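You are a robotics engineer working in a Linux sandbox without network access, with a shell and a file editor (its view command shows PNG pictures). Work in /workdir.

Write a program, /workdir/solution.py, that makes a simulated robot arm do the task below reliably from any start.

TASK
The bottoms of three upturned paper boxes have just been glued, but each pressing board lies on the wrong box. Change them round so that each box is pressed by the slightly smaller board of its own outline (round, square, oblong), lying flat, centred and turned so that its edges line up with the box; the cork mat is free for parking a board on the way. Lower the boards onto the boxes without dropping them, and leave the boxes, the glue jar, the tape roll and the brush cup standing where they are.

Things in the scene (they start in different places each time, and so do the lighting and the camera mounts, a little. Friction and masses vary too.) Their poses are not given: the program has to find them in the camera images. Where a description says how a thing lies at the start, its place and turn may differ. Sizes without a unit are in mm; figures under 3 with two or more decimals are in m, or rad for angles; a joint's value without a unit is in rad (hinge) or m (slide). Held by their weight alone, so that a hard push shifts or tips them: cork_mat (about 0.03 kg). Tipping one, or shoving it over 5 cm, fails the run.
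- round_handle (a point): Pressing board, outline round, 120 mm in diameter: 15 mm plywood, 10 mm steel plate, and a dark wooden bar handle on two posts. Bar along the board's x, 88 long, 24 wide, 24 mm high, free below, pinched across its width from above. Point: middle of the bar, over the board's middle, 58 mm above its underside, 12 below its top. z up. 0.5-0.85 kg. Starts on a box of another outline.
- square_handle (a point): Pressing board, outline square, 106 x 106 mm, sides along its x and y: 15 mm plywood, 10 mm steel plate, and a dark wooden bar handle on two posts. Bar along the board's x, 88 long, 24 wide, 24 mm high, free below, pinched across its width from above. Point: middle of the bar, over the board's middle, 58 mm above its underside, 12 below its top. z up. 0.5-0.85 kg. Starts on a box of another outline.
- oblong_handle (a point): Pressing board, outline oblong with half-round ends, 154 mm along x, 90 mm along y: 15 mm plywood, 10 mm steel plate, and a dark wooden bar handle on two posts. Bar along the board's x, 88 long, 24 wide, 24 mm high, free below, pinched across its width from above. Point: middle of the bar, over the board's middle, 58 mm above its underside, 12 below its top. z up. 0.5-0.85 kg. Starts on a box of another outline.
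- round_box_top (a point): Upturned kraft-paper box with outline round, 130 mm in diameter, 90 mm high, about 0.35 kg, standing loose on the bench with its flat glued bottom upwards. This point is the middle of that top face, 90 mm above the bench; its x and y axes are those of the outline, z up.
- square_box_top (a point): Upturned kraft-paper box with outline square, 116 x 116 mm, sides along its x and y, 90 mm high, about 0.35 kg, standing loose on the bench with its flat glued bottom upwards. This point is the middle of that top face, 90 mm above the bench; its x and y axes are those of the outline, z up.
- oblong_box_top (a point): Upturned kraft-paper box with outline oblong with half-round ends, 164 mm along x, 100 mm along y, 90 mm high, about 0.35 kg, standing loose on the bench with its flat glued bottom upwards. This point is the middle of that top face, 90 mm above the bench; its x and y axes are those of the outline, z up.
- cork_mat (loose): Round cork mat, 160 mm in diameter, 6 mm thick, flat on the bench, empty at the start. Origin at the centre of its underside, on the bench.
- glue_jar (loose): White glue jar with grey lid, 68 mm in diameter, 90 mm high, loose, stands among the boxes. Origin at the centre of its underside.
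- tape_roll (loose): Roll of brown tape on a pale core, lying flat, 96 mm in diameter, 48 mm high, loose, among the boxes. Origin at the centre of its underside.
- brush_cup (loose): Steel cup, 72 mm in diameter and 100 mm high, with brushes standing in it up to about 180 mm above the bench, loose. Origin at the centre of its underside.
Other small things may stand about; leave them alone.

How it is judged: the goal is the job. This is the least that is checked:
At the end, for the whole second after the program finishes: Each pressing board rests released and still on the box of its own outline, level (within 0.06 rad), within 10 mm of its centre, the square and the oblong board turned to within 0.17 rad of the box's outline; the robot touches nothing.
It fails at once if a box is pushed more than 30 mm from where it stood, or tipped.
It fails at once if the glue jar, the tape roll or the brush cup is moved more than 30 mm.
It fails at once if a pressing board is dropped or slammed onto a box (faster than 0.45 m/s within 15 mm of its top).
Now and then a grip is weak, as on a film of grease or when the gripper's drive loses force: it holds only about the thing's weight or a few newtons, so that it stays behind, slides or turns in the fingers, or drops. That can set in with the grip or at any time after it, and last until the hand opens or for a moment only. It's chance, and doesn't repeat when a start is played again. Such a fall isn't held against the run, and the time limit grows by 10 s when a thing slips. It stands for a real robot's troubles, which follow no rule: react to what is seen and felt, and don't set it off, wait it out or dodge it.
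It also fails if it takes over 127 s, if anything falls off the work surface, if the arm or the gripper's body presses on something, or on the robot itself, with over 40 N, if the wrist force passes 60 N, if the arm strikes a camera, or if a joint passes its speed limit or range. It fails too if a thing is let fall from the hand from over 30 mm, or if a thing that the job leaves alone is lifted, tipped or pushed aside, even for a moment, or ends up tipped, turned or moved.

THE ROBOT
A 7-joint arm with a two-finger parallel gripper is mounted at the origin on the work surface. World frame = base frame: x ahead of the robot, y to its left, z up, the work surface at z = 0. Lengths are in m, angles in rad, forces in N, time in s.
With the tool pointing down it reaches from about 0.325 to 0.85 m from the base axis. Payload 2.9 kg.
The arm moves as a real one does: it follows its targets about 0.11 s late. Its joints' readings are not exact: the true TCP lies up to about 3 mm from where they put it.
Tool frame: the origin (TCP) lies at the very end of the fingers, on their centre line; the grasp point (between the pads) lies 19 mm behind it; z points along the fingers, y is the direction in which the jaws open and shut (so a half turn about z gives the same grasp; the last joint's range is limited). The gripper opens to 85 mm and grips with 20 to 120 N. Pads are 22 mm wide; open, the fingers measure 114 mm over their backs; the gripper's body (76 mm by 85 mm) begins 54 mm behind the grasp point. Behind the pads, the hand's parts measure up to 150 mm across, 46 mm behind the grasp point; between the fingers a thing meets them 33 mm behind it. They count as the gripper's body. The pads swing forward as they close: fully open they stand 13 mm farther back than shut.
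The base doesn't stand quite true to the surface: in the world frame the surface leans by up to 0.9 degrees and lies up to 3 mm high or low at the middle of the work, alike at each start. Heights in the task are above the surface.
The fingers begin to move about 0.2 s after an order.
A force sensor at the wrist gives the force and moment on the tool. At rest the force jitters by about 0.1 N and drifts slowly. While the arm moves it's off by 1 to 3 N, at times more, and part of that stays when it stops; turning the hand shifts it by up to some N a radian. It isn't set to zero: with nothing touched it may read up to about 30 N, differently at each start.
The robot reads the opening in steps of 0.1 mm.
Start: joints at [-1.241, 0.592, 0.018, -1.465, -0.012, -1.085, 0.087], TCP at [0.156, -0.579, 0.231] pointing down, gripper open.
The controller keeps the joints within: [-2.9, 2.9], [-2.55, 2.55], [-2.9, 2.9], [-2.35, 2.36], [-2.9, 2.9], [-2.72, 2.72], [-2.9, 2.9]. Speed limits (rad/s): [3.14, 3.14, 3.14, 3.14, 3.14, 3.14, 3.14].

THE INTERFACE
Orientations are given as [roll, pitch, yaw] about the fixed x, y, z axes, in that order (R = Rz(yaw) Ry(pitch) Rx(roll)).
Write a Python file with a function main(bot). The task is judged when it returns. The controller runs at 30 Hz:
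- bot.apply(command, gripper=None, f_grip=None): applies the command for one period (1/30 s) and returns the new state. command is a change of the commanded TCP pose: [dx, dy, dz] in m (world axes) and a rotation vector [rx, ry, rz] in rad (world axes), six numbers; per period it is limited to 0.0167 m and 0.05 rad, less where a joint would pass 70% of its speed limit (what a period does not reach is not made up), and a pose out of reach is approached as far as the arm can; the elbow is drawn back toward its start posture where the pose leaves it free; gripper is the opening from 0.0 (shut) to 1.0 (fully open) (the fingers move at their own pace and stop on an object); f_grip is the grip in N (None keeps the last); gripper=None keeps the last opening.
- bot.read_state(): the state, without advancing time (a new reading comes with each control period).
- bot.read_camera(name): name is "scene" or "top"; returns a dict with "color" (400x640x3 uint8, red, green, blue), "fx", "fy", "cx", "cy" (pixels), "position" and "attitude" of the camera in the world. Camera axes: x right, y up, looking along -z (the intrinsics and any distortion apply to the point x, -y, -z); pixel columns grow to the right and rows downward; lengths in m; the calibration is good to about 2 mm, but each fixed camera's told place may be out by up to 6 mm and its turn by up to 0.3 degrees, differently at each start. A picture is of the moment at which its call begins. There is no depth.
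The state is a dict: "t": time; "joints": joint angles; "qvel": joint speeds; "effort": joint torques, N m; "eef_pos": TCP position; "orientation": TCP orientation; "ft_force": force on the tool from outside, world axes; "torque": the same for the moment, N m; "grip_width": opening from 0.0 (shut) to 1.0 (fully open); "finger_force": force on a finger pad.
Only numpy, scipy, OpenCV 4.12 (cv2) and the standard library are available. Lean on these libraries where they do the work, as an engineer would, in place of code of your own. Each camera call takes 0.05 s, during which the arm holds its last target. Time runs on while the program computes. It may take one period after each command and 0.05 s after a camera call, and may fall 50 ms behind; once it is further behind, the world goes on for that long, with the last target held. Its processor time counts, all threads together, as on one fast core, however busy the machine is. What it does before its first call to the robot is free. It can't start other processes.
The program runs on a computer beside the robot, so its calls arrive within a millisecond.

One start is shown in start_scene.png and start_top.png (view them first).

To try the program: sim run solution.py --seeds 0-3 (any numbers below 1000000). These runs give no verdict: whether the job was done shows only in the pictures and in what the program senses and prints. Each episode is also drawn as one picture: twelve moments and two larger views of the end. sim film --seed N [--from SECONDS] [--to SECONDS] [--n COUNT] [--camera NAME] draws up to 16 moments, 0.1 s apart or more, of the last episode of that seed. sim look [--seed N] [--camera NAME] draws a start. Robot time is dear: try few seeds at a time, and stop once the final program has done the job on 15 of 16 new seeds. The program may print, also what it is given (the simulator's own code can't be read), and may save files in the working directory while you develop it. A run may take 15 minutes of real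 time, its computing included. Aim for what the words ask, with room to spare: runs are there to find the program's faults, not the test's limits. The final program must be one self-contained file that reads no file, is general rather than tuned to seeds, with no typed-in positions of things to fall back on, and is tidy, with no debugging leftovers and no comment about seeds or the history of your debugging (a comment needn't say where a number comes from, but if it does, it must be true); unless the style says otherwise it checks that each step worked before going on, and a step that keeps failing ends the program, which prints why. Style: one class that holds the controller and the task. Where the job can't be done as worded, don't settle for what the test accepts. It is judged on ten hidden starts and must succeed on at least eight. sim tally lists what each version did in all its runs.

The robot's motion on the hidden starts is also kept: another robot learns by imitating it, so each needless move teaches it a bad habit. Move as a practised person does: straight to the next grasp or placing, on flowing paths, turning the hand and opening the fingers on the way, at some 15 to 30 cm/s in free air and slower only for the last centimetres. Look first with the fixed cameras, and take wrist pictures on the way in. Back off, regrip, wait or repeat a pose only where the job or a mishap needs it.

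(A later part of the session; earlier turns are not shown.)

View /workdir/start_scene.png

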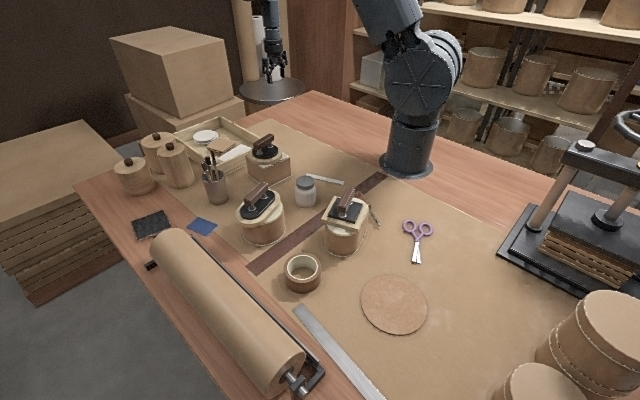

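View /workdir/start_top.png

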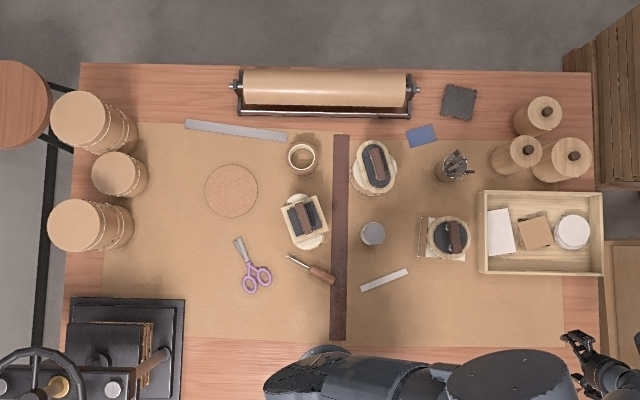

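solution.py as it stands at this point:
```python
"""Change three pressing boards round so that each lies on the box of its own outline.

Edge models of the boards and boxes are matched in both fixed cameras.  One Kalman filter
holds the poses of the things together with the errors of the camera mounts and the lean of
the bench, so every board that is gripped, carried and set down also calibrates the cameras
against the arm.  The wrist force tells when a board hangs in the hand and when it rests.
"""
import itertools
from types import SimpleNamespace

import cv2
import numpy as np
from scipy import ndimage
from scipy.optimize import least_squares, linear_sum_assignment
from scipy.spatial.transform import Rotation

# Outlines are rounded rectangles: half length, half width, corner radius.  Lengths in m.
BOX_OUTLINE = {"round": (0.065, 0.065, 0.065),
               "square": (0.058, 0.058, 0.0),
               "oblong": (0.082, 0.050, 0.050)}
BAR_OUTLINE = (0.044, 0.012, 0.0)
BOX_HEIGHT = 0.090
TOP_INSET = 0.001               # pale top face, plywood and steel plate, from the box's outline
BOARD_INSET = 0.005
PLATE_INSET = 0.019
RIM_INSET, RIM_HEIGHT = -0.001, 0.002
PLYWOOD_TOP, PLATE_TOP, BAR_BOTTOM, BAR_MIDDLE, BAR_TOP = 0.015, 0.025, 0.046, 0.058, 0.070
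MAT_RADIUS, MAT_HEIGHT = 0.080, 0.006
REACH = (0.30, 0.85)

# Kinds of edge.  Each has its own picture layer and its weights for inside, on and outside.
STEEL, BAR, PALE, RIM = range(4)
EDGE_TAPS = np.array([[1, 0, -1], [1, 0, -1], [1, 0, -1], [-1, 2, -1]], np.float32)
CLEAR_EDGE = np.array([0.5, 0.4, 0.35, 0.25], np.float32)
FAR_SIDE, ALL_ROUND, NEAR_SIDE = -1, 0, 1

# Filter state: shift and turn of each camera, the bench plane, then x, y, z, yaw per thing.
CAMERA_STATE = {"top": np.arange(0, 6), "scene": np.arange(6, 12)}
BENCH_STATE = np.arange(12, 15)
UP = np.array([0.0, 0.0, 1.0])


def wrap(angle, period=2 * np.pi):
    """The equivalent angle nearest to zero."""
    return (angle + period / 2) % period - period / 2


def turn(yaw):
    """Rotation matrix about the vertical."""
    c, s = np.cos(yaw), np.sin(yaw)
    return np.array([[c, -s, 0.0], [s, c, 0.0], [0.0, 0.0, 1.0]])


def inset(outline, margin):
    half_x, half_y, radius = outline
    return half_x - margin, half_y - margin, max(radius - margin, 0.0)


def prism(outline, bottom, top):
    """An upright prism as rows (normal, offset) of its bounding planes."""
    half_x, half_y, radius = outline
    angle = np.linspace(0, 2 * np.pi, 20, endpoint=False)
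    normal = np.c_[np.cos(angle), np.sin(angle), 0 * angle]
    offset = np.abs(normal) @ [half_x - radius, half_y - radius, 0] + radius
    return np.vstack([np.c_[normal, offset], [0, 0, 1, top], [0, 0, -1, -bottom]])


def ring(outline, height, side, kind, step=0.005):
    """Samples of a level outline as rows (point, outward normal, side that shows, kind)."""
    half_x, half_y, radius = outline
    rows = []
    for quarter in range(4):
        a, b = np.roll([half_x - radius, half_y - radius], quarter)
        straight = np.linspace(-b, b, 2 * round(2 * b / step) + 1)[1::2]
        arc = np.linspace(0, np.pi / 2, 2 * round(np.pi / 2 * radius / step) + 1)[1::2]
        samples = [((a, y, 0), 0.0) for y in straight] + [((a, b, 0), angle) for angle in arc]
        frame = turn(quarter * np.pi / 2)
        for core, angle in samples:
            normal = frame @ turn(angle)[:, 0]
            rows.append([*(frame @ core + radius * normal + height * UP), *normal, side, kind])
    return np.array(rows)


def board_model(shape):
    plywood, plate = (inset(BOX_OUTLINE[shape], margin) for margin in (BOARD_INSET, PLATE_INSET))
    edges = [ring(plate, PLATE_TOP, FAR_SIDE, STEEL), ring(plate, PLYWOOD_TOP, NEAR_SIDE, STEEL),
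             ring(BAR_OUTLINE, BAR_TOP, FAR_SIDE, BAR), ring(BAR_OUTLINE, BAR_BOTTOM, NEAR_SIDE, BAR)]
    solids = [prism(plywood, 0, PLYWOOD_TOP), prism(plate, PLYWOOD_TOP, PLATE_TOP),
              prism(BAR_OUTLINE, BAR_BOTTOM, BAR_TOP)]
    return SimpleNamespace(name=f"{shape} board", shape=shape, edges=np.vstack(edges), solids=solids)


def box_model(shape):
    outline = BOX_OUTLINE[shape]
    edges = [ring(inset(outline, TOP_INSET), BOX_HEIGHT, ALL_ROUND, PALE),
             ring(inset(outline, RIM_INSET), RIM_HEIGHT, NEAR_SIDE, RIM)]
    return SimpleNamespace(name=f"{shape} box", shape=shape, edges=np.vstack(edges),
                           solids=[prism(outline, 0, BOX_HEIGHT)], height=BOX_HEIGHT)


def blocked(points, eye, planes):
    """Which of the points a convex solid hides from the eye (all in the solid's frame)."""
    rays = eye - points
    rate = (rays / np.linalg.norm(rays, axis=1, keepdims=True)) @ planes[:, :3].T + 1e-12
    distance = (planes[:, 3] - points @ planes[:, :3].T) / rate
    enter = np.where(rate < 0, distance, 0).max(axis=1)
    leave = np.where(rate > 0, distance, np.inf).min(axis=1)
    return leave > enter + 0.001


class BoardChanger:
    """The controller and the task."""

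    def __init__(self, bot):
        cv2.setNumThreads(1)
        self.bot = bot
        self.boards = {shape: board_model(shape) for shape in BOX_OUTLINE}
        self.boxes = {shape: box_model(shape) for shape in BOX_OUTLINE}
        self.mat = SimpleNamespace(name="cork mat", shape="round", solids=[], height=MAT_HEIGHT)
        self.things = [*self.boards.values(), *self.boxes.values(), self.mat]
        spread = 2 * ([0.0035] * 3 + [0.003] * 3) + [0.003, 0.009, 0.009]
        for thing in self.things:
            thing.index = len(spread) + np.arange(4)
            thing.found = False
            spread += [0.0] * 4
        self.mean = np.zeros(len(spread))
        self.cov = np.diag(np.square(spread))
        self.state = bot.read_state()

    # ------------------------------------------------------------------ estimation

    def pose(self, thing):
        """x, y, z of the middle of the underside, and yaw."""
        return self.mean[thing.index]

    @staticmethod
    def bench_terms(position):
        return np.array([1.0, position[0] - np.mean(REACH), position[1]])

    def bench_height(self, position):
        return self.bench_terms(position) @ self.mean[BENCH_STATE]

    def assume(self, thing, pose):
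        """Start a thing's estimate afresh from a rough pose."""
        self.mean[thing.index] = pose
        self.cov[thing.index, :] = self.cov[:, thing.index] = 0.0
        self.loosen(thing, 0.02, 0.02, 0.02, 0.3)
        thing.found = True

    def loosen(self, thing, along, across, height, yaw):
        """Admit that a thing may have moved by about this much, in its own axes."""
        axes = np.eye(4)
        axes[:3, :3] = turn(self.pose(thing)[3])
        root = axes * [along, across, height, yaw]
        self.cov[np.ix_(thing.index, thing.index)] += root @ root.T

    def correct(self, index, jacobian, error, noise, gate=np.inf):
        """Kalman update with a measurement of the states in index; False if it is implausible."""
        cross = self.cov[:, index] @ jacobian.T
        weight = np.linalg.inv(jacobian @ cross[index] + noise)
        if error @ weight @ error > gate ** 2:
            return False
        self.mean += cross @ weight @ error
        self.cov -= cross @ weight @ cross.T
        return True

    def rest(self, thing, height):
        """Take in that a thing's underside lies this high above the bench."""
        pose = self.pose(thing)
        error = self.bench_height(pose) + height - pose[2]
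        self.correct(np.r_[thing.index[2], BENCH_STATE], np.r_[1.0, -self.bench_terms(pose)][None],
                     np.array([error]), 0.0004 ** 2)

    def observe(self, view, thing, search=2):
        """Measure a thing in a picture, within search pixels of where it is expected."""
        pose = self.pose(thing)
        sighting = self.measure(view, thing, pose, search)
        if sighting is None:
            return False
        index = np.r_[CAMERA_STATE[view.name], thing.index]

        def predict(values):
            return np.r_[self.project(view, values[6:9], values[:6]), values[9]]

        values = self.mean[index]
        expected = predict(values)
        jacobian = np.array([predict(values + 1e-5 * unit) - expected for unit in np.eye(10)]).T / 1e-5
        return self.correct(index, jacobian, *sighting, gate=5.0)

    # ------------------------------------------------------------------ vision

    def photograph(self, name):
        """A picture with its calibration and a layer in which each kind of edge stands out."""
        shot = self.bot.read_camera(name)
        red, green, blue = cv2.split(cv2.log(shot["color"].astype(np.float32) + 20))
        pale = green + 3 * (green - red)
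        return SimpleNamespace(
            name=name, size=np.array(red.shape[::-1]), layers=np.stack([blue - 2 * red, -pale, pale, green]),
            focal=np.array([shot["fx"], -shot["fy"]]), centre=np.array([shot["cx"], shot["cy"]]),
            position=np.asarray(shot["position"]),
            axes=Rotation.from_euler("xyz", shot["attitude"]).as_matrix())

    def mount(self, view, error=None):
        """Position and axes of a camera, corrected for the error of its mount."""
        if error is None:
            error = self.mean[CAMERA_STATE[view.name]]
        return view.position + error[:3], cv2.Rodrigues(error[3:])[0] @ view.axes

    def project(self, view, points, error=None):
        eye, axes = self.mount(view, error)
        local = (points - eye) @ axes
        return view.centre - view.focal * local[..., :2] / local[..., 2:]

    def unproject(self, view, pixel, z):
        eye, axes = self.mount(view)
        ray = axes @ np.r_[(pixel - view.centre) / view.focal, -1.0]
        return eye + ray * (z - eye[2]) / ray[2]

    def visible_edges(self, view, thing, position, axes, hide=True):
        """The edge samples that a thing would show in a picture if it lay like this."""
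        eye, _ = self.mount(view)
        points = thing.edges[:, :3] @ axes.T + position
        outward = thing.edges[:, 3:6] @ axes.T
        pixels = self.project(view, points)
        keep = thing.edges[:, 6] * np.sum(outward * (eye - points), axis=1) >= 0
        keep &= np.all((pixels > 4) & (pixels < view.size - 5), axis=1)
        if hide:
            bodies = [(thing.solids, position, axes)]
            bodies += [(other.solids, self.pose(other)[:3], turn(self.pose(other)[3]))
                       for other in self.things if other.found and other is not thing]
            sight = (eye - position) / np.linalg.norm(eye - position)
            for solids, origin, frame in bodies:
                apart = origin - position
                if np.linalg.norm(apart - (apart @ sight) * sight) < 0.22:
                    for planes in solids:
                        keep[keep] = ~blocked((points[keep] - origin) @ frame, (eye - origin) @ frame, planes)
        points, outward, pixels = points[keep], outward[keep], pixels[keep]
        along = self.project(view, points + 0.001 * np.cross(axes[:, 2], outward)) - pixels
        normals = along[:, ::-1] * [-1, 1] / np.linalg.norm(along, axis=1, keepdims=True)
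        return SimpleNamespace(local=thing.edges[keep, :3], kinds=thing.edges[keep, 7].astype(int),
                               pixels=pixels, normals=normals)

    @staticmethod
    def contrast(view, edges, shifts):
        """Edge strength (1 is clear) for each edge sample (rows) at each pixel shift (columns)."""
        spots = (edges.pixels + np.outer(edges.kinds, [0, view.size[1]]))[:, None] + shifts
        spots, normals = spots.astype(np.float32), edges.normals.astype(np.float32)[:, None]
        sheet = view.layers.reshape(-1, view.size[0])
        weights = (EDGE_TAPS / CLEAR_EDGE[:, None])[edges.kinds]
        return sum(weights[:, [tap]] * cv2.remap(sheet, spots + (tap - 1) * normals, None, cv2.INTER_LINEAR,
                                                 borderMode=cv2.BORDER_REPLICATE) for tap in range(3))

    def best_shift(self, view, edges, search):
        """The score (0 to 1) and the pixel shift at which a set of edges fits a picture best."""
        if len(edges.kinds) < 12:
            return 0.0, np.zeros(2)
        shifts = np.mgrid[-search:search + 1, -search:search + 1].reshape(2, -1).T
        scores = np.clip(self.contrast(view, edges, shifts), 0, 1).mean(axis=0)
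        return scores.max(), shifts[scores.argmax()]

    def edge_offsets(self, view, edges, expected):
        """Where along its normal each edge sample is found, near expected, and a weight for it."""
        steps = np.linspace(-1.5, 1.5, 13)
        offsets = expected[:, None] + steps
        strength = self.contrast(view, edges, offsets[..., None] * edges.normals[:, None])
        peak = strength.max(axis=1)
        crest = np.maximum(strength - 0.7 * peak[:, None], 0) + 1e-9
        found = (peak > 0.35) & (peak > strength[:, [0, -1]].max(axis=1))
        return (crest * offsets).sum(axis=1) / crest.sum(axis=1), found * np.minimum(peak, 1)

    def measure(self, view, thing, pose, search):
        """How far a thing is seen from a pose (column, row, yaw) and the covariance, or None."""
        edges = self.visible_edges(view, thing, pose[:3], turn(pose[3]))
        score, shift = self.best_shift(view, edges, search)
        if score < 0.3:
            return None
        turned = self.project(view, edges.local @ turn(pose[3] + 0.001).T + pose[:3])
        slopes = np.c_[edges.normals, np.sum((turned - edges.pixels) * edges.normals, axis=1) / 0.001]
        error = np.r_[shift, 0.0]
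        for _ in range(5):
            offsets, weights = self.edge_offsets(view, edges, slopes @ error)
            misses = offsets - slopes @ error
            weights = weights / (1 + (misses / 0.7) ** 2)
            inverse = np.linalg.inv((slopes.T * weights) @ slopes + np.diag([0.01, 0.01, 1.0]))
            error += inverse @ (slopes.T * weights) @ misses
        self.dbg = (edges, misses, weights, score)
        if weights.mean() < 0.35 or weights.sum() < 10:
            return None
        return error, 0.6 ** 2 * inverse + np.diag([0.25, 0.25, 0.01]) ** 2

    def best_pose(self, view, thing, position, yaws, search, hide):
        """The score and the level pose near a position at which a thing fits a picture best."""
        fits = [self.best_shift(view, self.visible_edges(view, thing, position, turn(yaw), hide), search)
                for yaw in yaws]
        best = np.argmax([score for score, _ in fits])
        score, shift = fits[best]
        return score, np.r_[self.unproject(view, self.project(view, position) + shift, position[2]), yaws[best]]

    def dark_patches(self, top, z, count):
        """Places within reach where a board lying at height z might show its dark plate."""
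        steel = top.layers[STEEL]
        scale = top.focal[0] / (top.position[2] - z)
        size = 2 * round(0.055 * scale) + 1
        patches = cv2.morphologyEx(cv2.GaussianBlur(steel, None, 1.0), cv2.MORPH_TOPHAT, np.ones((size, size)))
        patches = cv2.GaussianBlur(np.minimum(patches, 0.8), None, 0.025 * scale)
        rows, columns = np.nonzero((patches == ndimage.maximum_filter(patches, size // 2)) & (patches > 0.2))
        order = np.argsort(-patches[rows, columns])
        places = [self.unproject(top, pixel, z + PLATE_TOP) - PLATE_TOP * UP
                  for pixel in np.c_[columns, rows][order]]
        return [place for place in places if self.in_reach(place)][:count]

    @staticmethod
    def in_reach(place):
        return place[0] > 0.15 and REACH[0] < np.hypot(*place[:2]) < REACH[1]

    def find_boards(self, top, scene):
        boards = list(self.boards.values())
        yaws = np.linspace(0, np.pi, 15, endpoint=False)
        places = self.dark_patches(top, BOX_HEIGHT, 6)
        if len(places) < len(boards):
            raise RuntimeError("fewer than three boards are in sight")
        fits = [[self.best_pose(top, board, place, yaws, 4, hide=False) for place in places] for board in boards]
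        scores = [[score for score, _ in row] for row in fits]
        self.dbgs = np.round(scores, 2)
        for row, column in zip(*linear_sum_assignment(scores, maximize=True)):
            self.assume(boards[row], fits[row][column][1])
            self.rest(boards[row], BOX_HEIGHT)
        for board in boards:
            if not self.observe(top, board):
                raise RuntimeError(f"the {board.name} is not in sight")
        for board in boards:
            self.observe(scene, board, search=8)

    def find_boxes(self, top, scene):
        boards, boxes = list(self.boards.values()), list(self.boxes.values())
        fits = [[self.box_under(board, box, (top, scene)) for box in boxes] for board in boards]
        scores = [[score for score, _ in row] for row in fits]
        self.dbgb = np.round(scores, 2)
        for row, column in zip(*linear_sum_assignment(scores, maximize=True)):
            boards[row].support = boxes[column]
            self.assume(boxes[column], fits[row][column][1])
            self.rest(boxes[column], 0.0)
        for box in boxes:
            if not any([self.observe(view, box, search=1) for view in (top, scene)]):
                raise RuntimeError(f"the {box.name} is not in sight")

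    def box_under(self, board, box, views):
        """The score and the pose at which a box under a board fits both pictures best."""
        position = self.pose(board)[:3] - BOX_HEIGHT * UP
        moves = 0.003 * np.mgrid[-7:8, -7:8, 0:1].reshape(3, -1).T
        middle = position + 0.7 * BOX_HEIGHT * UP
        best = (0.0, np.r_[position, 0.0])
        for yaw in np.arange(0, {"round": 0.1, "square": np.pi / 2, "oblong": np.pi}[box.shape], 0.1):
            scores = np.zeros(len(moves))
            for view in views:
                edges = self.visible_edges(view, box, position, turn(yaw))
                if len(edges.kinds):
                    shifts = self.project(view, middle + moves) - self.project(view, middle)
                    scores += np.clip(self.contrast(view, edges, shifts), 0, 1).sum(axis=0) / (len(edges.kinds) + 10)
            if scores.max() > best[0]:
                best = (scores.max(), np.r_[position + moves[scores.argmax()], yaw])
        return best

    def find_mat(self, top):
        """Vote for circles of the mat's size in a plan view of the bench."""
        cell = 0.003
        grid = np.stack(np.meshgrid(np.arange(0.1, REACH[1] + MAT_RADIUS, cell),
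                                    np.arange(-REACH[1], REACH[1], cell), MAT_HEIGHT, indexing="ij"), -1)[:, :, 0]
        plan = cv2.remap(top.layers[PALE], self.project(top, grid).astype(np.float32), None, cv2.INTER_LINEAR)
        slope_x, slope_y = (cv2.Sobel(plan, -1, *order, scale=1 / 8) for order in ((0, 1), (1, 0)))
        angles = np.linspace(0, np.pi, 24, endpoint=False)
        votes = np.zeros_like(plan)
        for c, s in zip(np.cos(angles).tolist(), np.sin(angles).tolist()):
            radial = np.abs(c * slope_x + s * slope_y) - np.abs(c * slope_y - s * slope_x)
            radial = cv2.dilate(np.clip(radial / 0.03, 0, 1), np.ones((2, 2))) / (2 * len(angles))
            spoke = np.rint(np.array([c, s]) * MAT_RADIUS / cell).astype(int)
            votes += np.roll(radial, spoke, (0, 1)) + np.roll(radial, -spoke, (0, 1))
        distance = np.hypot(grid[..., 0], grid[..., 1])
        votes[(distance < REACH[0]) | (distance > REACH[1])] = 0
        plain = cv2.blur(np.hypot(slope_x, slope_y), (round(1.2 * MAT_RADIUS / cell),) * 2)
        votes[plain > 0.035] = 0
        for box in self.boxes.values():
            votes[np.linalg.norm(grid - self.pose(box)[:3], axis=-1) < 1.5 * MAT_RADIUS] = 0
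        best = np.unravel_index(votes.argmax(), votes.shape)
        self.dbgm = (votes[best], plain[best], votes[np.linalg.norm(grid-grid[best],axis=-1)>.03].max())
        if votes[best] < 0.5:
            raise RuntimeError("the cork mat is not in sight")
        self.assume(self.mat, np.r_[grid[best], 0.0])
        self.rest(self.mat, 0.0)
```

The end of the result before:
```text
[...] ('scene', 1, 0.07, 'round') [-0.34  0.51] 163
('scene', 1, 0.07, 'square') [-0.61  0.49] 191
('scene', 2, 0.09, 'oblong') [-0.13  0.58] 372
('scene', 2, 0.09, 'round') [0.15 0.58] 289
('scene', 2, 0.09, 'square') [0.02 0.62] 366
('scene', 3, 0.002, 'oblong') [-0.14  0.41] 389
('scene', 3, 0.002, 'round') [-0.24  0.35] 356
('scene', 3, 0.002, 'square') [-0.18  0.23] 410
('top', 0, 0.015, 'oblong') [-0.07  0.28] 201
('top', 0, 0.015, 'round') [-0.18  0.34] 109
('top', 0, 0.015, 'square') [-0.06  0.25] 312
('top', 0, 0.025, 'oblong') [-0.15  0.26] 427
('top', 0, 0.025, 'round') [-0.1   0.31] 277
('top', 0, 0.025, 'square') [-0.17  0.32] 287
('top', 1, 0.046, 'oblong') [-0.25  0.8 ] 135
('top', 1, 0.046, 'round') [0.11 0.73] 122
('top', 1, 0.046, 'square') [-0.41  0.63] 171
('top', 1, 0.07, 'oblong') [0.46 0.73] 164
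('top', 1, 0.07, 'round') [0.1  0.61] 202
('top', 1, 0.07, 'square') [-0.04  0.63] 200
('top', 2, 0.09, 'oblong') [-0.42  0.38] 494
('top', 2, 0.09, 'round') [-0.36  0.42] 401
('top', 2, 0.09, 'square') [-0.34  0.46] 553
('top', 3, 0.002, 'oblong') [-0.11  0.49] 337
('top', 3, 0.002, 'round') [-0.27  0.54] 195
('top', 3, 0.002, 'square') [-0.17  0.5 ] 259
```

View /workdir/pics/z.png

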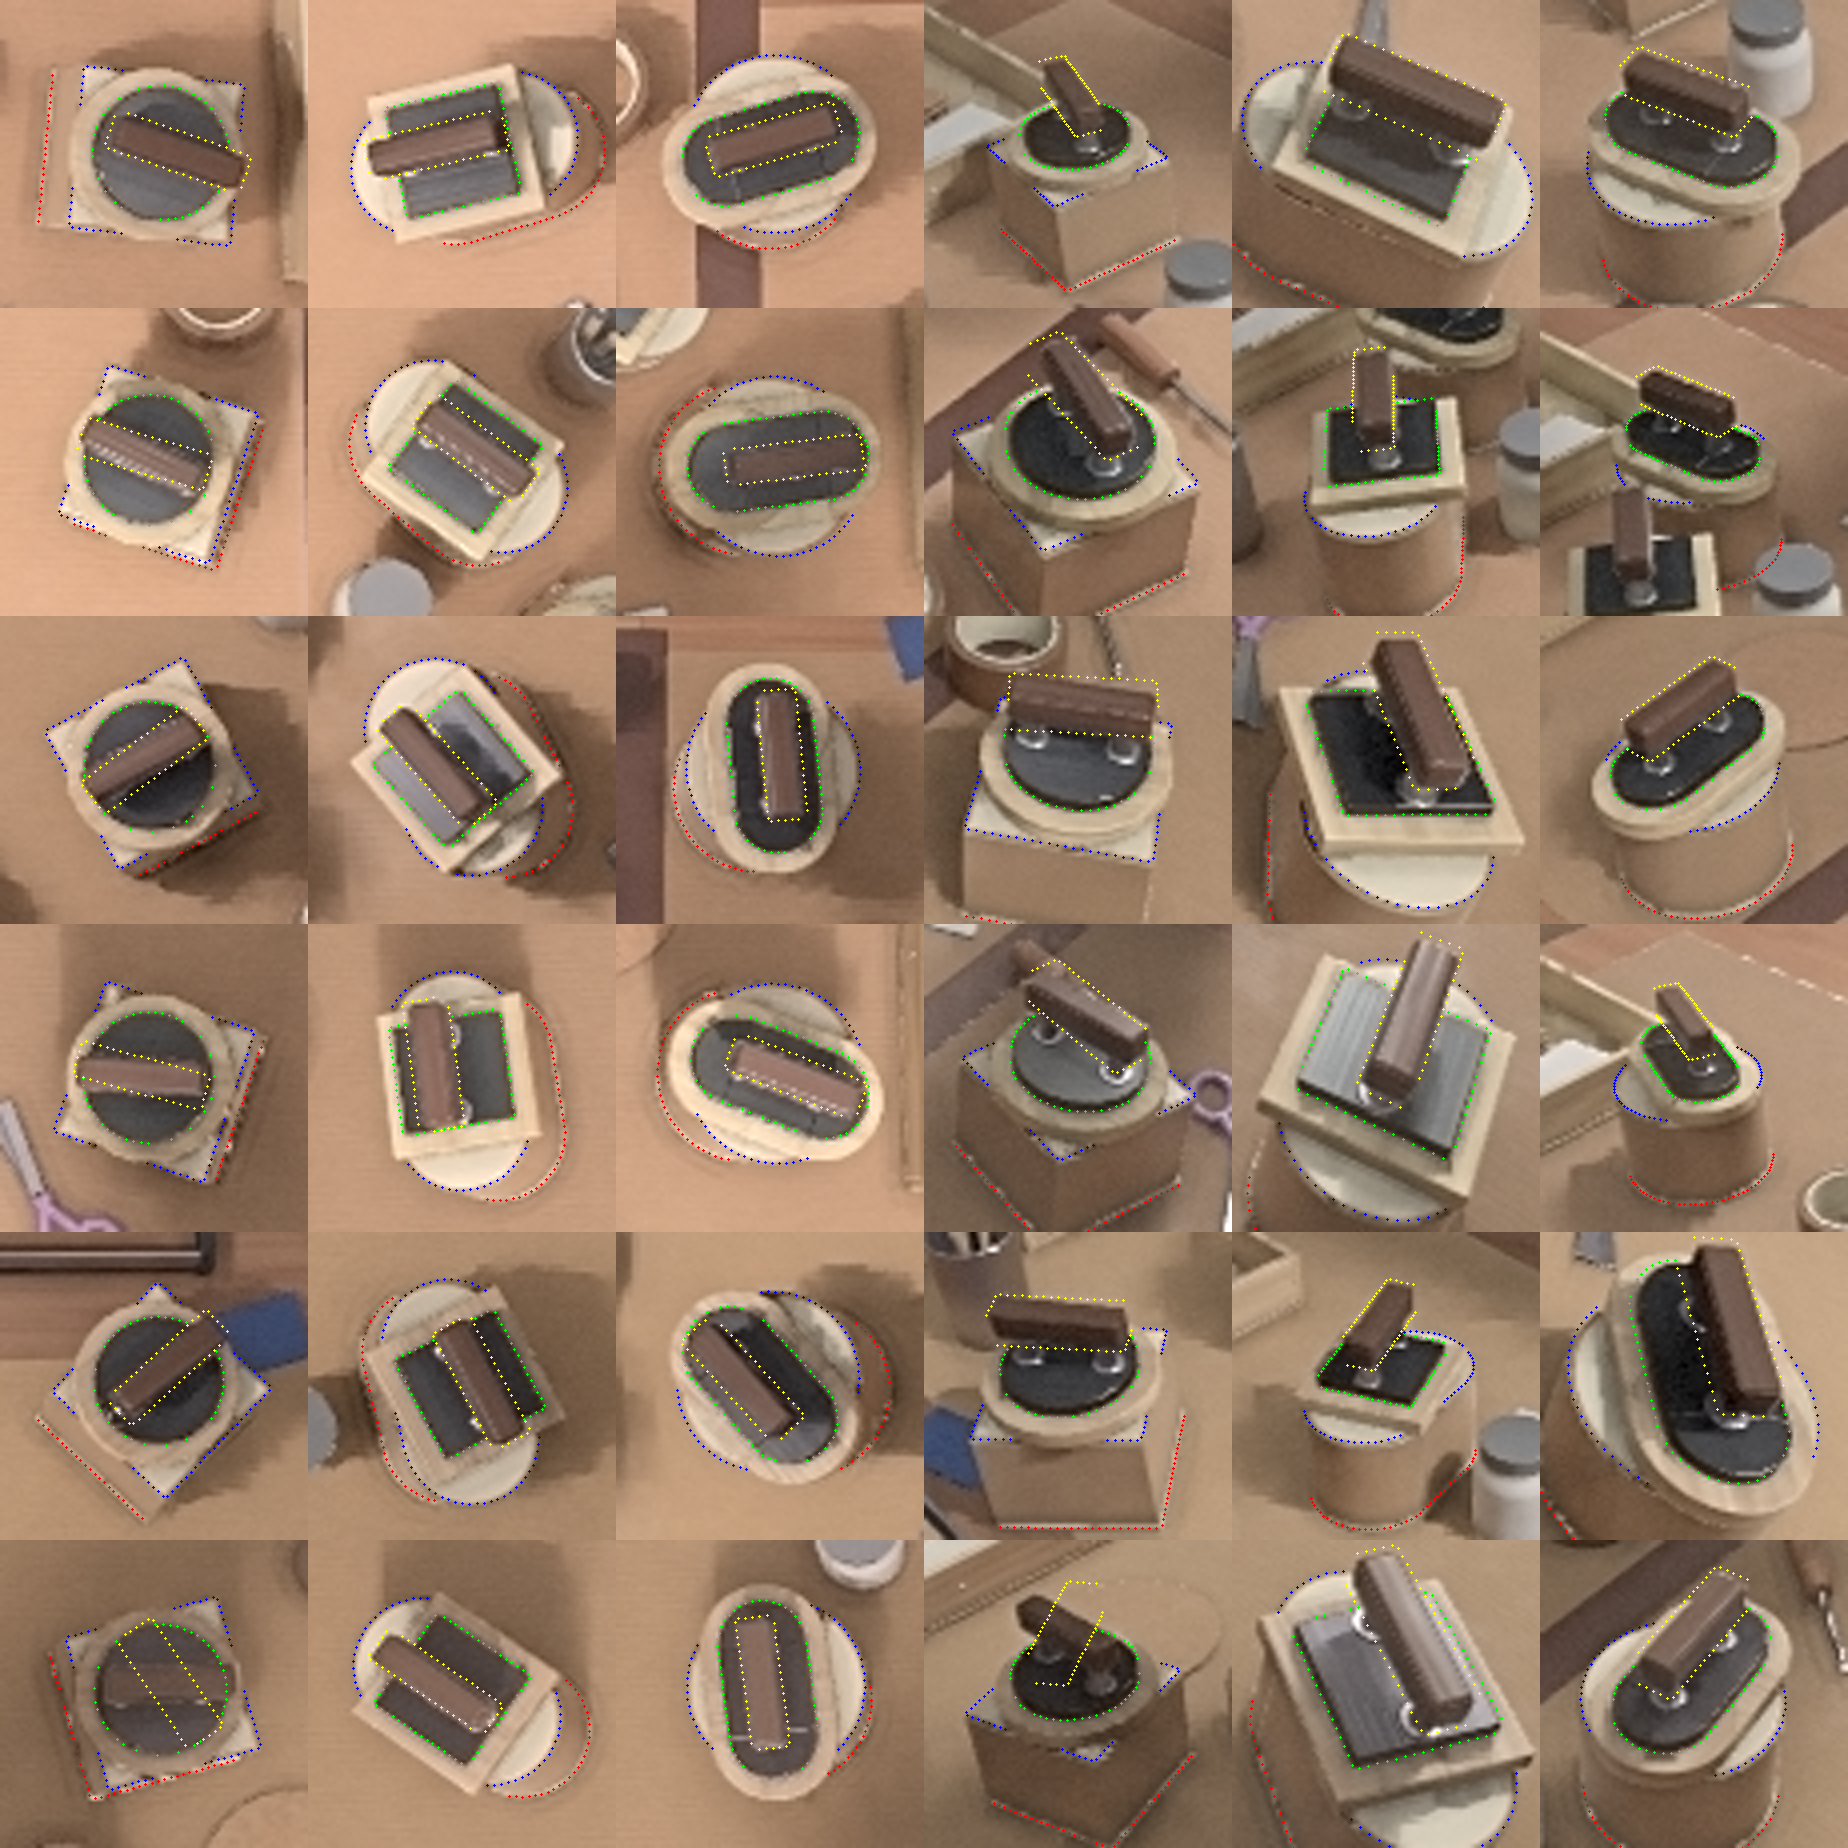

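```bash
cd /workdir; cat > ed.py <<'E'
def sub(f,*pairs):
    s=open(f).read()
    for a,b in zip(pairs[::2],pairs[1::2]):
        assert s.count(a)==1,(s.count(a),a)
        s=s.replace(a,b)
    open(f,'w').write(s)
E
python3 - <<'E'
from ed import sub
sub('p_head.py',
'''STEEL, BAR, PALE, RIM = range(4)''','''DARK, BROWN, PALE, RIM = range(4)''',
'''CLEAR_EDGE = np.array([0.5, 0.4, 0.35, 0.25], np.float32)''','''TAP_SPACING = np.array([1.0, 2.0, 1.0, 1.0])
CLEAR_EDGE = np.array([0.35, 0.07, 0.28, 0.25], np.float32)''',
'''    edges = [ring(plate, PLATE_TOP, FAR_SIDE, STEEL), ring(plate, PLYWOOD_TOP, NEAR_SIDE, STEEL),
             ring(BAR_OUTLINE, BAR_TOP, FAR_SIDE, BAR), ring(BAR_OUTLINE, BAR_BOTTOM, NEAR_SIDE, BAR)]''',
'''    bar = inset(BAR_OUTLINE, BAR_BEVEL)
    edges = [ring(plate, PLATE_TOP, FAR_SIDE, DARK), ring(plate, PLYWOOD_TOP, NEAR_SIDE, DARK),
             ring(bar, BAR_TOP - BAR_BEVEL, FAR_SIDE, DARK), ring(bar, BAR_BOTTOM + BAR_BEVEL, NEAR_SIDE, DARK)]''',
'BOX_HEIGHT = 0.090','BAR_BEVEL = 0.001\nBOX_HEIGHT = 0.090','TOP_INSET = 0.001 ','TOP_INSET = 0.0015','PLATE_INSET = 0.019','PLATE_INSET = 0.0195','-0.001, 0.002','-0.0005, 0.002')
sub('p_see.py',
'''        red, green, blue = cv2.split(cv2.log(shot["color"].astype(np.float32) + 20))
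        pale = green + 3 * (green - red)
''','''        color = shot["color"].astype(np.float32)
        red, green, blue = cv2.split(color)
        gray = cv2.cvtColor(color, cv2.COLOR_RGB2GRAY) + 20
        light = cv2.log(gray)
        soft = cv2.GaussianBlur(gray, None, 1.3)    # the cameras blur hue more than brightness
        redness, warmth = (red - green) / soft, (red - blue) / soft
        layers = np.stack([-light - 1.5 * warmth, redness, light - 4 * redness, light])
''','layers=np.stack([blue - 2 * red, -pale, pale, green])','layers=layers',
'''        return SimpleNamespace(local=thing.edges[keep, :3], kinds=thing.edges[keep, 7].astype(int),
                               pixels=pixels, normals=normals)''',
'''        local, kinds = thing.edges[keep, :3], thing.edges[keep, 7].astype(int)
        bar = (kinds == DARK) & (local[:, 2] > BAR_BOTTOM)
        if bar.any():
            kinds[bar & blocked(local, 2 * local - (eye - position) @ axes, thing.solids[1])] = BROWN
        return SimpleNamespace(local=local, kinds=kinds, pixels=pixels, normals=normals)''',
'''        spots, normals = spots.astype(np.float32), edges.normals.astype(np.float32)[:, None]
''','''        spots = spots.astype(np.float32)
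        normals = (edges.normals * TAP_SPACING[edges.kinds, None]).astype(np.float32)[:, None]
''','top.layers[STEEL]','top.layers[DARK]')
E
cat p_head.py p_init.py p_see.py > solution.py; python3 off.py
```

View /workdir/pics/z2.png

```text
0 [0.01 0.15 0.34 0.04] mat [0.9672 0.0135 0.699 ] [0.499 0.146] bench [ 0.0014  0.0018 -0.0016]
   [[74, 94, 57, 40, 31, 33], [90, 65, 52, 40, 31, 41], [60, 52, 100, 36, 32, 38]] [[0.76, 1.11, 0.65], [0.59, 0.57, 1.11], [1.35, 0.8, 0.74]]
   [[-1.0, 3.0], [-2.0, 1.0], [-7.0, 5.0]] 0.88/0.1 0.83/0.1 0.94/0.0 0.89/0.1 0.96/0.1 0.96/0.2 0.71/0.3 0.62/0.1 0.62/0.1 0.62/0.1 0.61/0.1 0.58/0.1 
1 [0.01 0.15 0.36 0.04] mat [1.     0.0115 0.7079] [0.604 0.365] bench [-0.0014  0.0007  0.0006]
   [[32, 54, 94, 36, 81, 35], [38, 57, 69, 39, 88, 29], [34, 98, 54, 34, 54, 30]] [[0.82, 1.14, 0.69], [0.81, 0.91, 1.29], [0.97, 0.76, 0.86]]
   [[-1.0, 4.0], [-4.0, 5.0], [3.0, 3.0]] 0.95/0.3 0.80/0.5 0.89/0.1 0.87/0.1 0.88/0.0 0.89/0.1 0.51/0.4 0.36/0.2 0.53/0.6 0.68/0.3 0.65/0.2 0.59/0.3 
2 [0.01 0.14 0.34 0.03] mat [1.     0.013  0.8234] [ 0.427 -0.211] bench [-0.0011 -0.0001 -0.0022]
   [[98, 71, 56, 39, 25, 30], [73, 81, 54, 42, 27, 33], [55, 62, 98, 37, 30, 31]] [[0.86, 1.38, 0.6], [0.69, 0.77, 1.24], [1.42, 0.82, 0.83]]
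   [[-5.0, -1.0], [-3.0, -5.0], [-2.0, 1.0]] 0.90/0.0 0.93/0.3 0.74/0.1 0.88/0.2 0.84/0.1 0.94/0.2 0.65/0.2 0.74/0.2 0.66/0.2 0.76/0.2 0.52/0.1 0.65/0.2 
3 [0.01 0.14 0.34 0.03] mat [0.9077 0.0193 0.7765] [ 0.484 -0.31 ] bench [-0.0006  0.0021 -0.0034]
   [[35, 37, 37, 97, 75, 55], [39, 38, 39, 67, 90, 52], [42, 41, 35, 52, 63, 99]] [[0.77, 1.51, 0.67], [0.64, 0.67, 1.22], [1.42, 0.73, 0.73]]
   [[-3.0, -2.0], [-2.0, 4.0], [-2.0, 3.0]] 0.93/0.1 0.86/0.1 0.81/0.1 0.88/0.1 0.92/0.1 0.87/0.1 0.66/0.1 0.81/0.1 0.81/0.1 0.74/0.1 0.69/0.2 0.69/0.1 
4 [0.   0.14 0.36 0.03] mat [1.     0.0142 0.7239] [ 0.568 -0.19 ] bench [ 0.0002 -0.0043 -0.0022]
   [[33, 68, 55, 36, 94, 34], [36, 90, 55, 39, 68, 28], [38, 60, 99, 30, 55, 30]] [[0.85, 1.2, 0.63], [0.65, 0.7, 1.25], [1.3, 0.76, 0.8]]
   [[2.0, 2.0], [3.0, -3.0], [-4.0, 3.0]] 0.88/0.1 0.92/0.1 0.94/0.4 0.65/0.6 0.91/0.1 0.92/0.2 0.67/0.2 0.71/0.1 0.66/0.4 0.65/0.4 0.78/0.1 0.55/1.4 
5 [0.01 0.15 0.36 0.04] mat [0.9873 0.0116 0.6943] [0.487 0.092] bench [ 0.0001  0.0015 -0.003 ]
   [[56, 89, 82, 27, 21, 11], [58, 68, 90, 29, 23, 15], [80, 58, 57, 30, 31, 14]] [[0.63, 1.36, 0.67], [0.72, 0.78, 1.28], [1.05, 0.61, 0.7]]
   [[2.0, 6.0], [5.0, -3.0], [-5.0, 1.0]] 0.92/0.1 0.93/0.2 0.95/0.2 0.91/0.2 0.92/0.2 0.92/0.1 0.62/0.2 0.58/0.1 0.77/0.1 0.67/0.1 0.66/0.1 0.67/0.1 
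6 [0.01 0.14 0.38 0.03] mat [0.9958 0.0124 0.7417] [ 0.421 -0.31 ] bench [-0.0005 -0.0007 -0.0074]
   [[33, 34, 69, 85, 51, 15], [31, 39, 84, 58, 43, 16], [37, 29, 49, 48, 91, 24]] [[0.68, 1.21, 0.56], [0.58, 0.68, 1.2], [1.3, 0.68, 0.73]]
   [[-0.0, 5.0], [-2.0, -3.0], [-5.0, 4.0]] 0.85/0.1 0.91/0.1 0.91/0.1 0.63/0.2 0.94/0.1 0.94/0.0 0.72/0.2 0.74/0.1 0.56/0.2 0.66/0.2 0.69/0.2 0.61/0.0 
7 [0.01 0.14 0.35 0.03] mat [0.9982 0.0121 0.7538] [0.571 0.302] bench [-0.0002  0.0083 -0.0056]
   [[32, 91, 41, 38, 79, 54], [35, 69, 41, 40, 93, 50], [40, 57, 41, 35, 63, 100]] [[0.76, 1.2, 0.7], [0.81, 0.78, 1.34], [1.3, 0.76, 0.75]]
   [[-2.0, 5.0], [-1.0, -5.0], [0.0, 5.0]] 0.92/0.1 0.87/0.3 0.88/0.1 0.88/0.1 0.96/0.2 0.96/0.2 0.65/0.2 0.70/0.3 0.59/0.2 0.67/0.4 0.73/0.2 0.67/0.2 
8 [0.   0.14 0.37 0.03] mat [1.    0.013 0.745] [ 0.463 -0.304] bench [-0.0011  0.0045 -0.0057]
   [[37, 81, 98, 63, 36, 33], [33, 86, 68, 60, 39, 30], [38, 60, 55, 100, 35, 32]] [[0.69, 1.31, 0.64], [0.63, 0.66, 1.21], [1.3, 0.79, 0.89]]
   [[1.0, -1.0], [2.0, 2.0], [-1.0, 2.0]] 0.91/0.0 0.58/0.1 0.93/0.2 0.93/0.1 0.94/0.0 0.94/0.0 0.73/0.1 0.67/0.1 0.71/0.0 0.65/0.1 0.55/0.5 0.71/0.2 
9 [0.01 0.14 0.36 0.03] mat [1.     0.0157 0.7691] [0.427 0.065] bench [-0.0001 -0.0011  0.0009]
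   [[75, 99, 57, 37, 28, 28], [95, 72, 56, 40, 28, 28], [62, 56, 100, 33, 35, 25]] [[0.9, 1.47, 0.73], [0.61, 0.7, 1.15], [1.15, 0.83, 0.78]]
   [[-4.0, 2.0], [4.0, -6.0], [3.0, 1.0]] 0.91/0.1 0.78/0.3 0.97/0.1 0.82/0.1 0.91/0.1 0.92/0.2 0.60/0.2 0.60/0.1 0.72/0.0 0.58/0.0 0.58/0.1 0.59/0.1 
10 [0.01 0.14 0.37 0.03] mat [1.     0.0105 0.7243] [0.544 0.404] bench [-0.001   0.0022 -0.0038]
   [[31, 92, 58, 39, 79, 34], [29, 64, 54, 41, 85, 30], [31, 51, 99, 34, 52, 30]] [[0.73, 1.28, 0.62], [0.85, 0.84, 1.38], [1.52, 0.84, 0.8]]
   [[-5.0, 2.0], [-3.0, 6.0], [-2.0, 1.0]] 0.95/0.2 0.90/0.1 0.79/0.0 0.93/0.1 0.92/0.1 0.96/0.1 0.69/0.2 0.67/0.1 0.76/0.1 0.59/0.1 0.69/0.1 0.72/0.1 
11 [0.   0.14 0.35 0.03] mat [0.9389 0.0147 0.6891] [0.484 0.17 ] bench [-0.0003  0.0026 -0.0002]
   [[33, 92, 25, 52, 78, 40], [33, 69, 46, 52, 93, 41], [34, 55, 30, 100, 61, 35]] [[0.79, 1.15, 0.77], [0.85, 0.89, 1.39], [1.43, 0.75, 0.84]]
   [[2.0, -4.0], [0.0, 1.0], [5.0, -1.0]] 0.93/0.0 0.87/0.1 0.89/0.1 0.89/0.1 0.93/0.1 0.93/0.1 0.71/0.1 0.65/0.1 0.57/0.1 0.64/0.9 0.66/0.2 0.71/0.1 
('scene', 0, 0.015, 'oblong') [-0.07  0.16] 368
('scene', 0, 0.015, 'round') [-0.12  0.21] 267
('scene', 0, 0.015, 'square') [-0.06  0.2 ] 330
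('scene', 0, 0.025, 'oblong') [-0.15  0.24] 191
('scene', 0, 0.025, 'round') [-0.3   0.36] 183
('scene', 0, 0.025, 'square') [-0.12  0.51] 199
('scene', 2, 0.09, 'oblong') [-0.06  0.53] 413
('scene', 2, 0.09, 'round') [0.13 0.52] 327
('scene', 2, 0.09, 'square') [0.11 0.58] 420
('scene', 3, 0.002, 'oblong') [-0.16  0.4 ] 424
('scene', 3, 0.002, 'round') [-0.23  0.35] 378
('scene', 3, 0.002, 'square') [-0.2   0.23] 455
('top', 0, 0.015, 'oblong') [0.07 0.3 ] 229
('top', 0, 0.015, 'round') [0.04 0.26] 115
('top', 0, 0.015, 'square') [0.09 0.28] 304
('top', 0, 0.025, 'oblong') [0.07 0.18] 460
('top', 0, 0.025, 'round') [0.06 0.21] 312
('top', 0, 0.025, 'square') [0.12 0.24] 307
('top', 2, 0.09, 'oblong') [-0.32  0.3 ] 552
('top', 2, 0.09, 'round') [-0.24  0.35] 454
('top', 2, 0.09, 'square') [-0.26  0.43] 621
('top', 3, 0.002, 'oblong') [-0.14  0.46] 355
('top', 3, 0.002, 'round') [-0.29  0.49] 193
('top', 3, 0.002, 'square') [-0.19  0.44] 318
```

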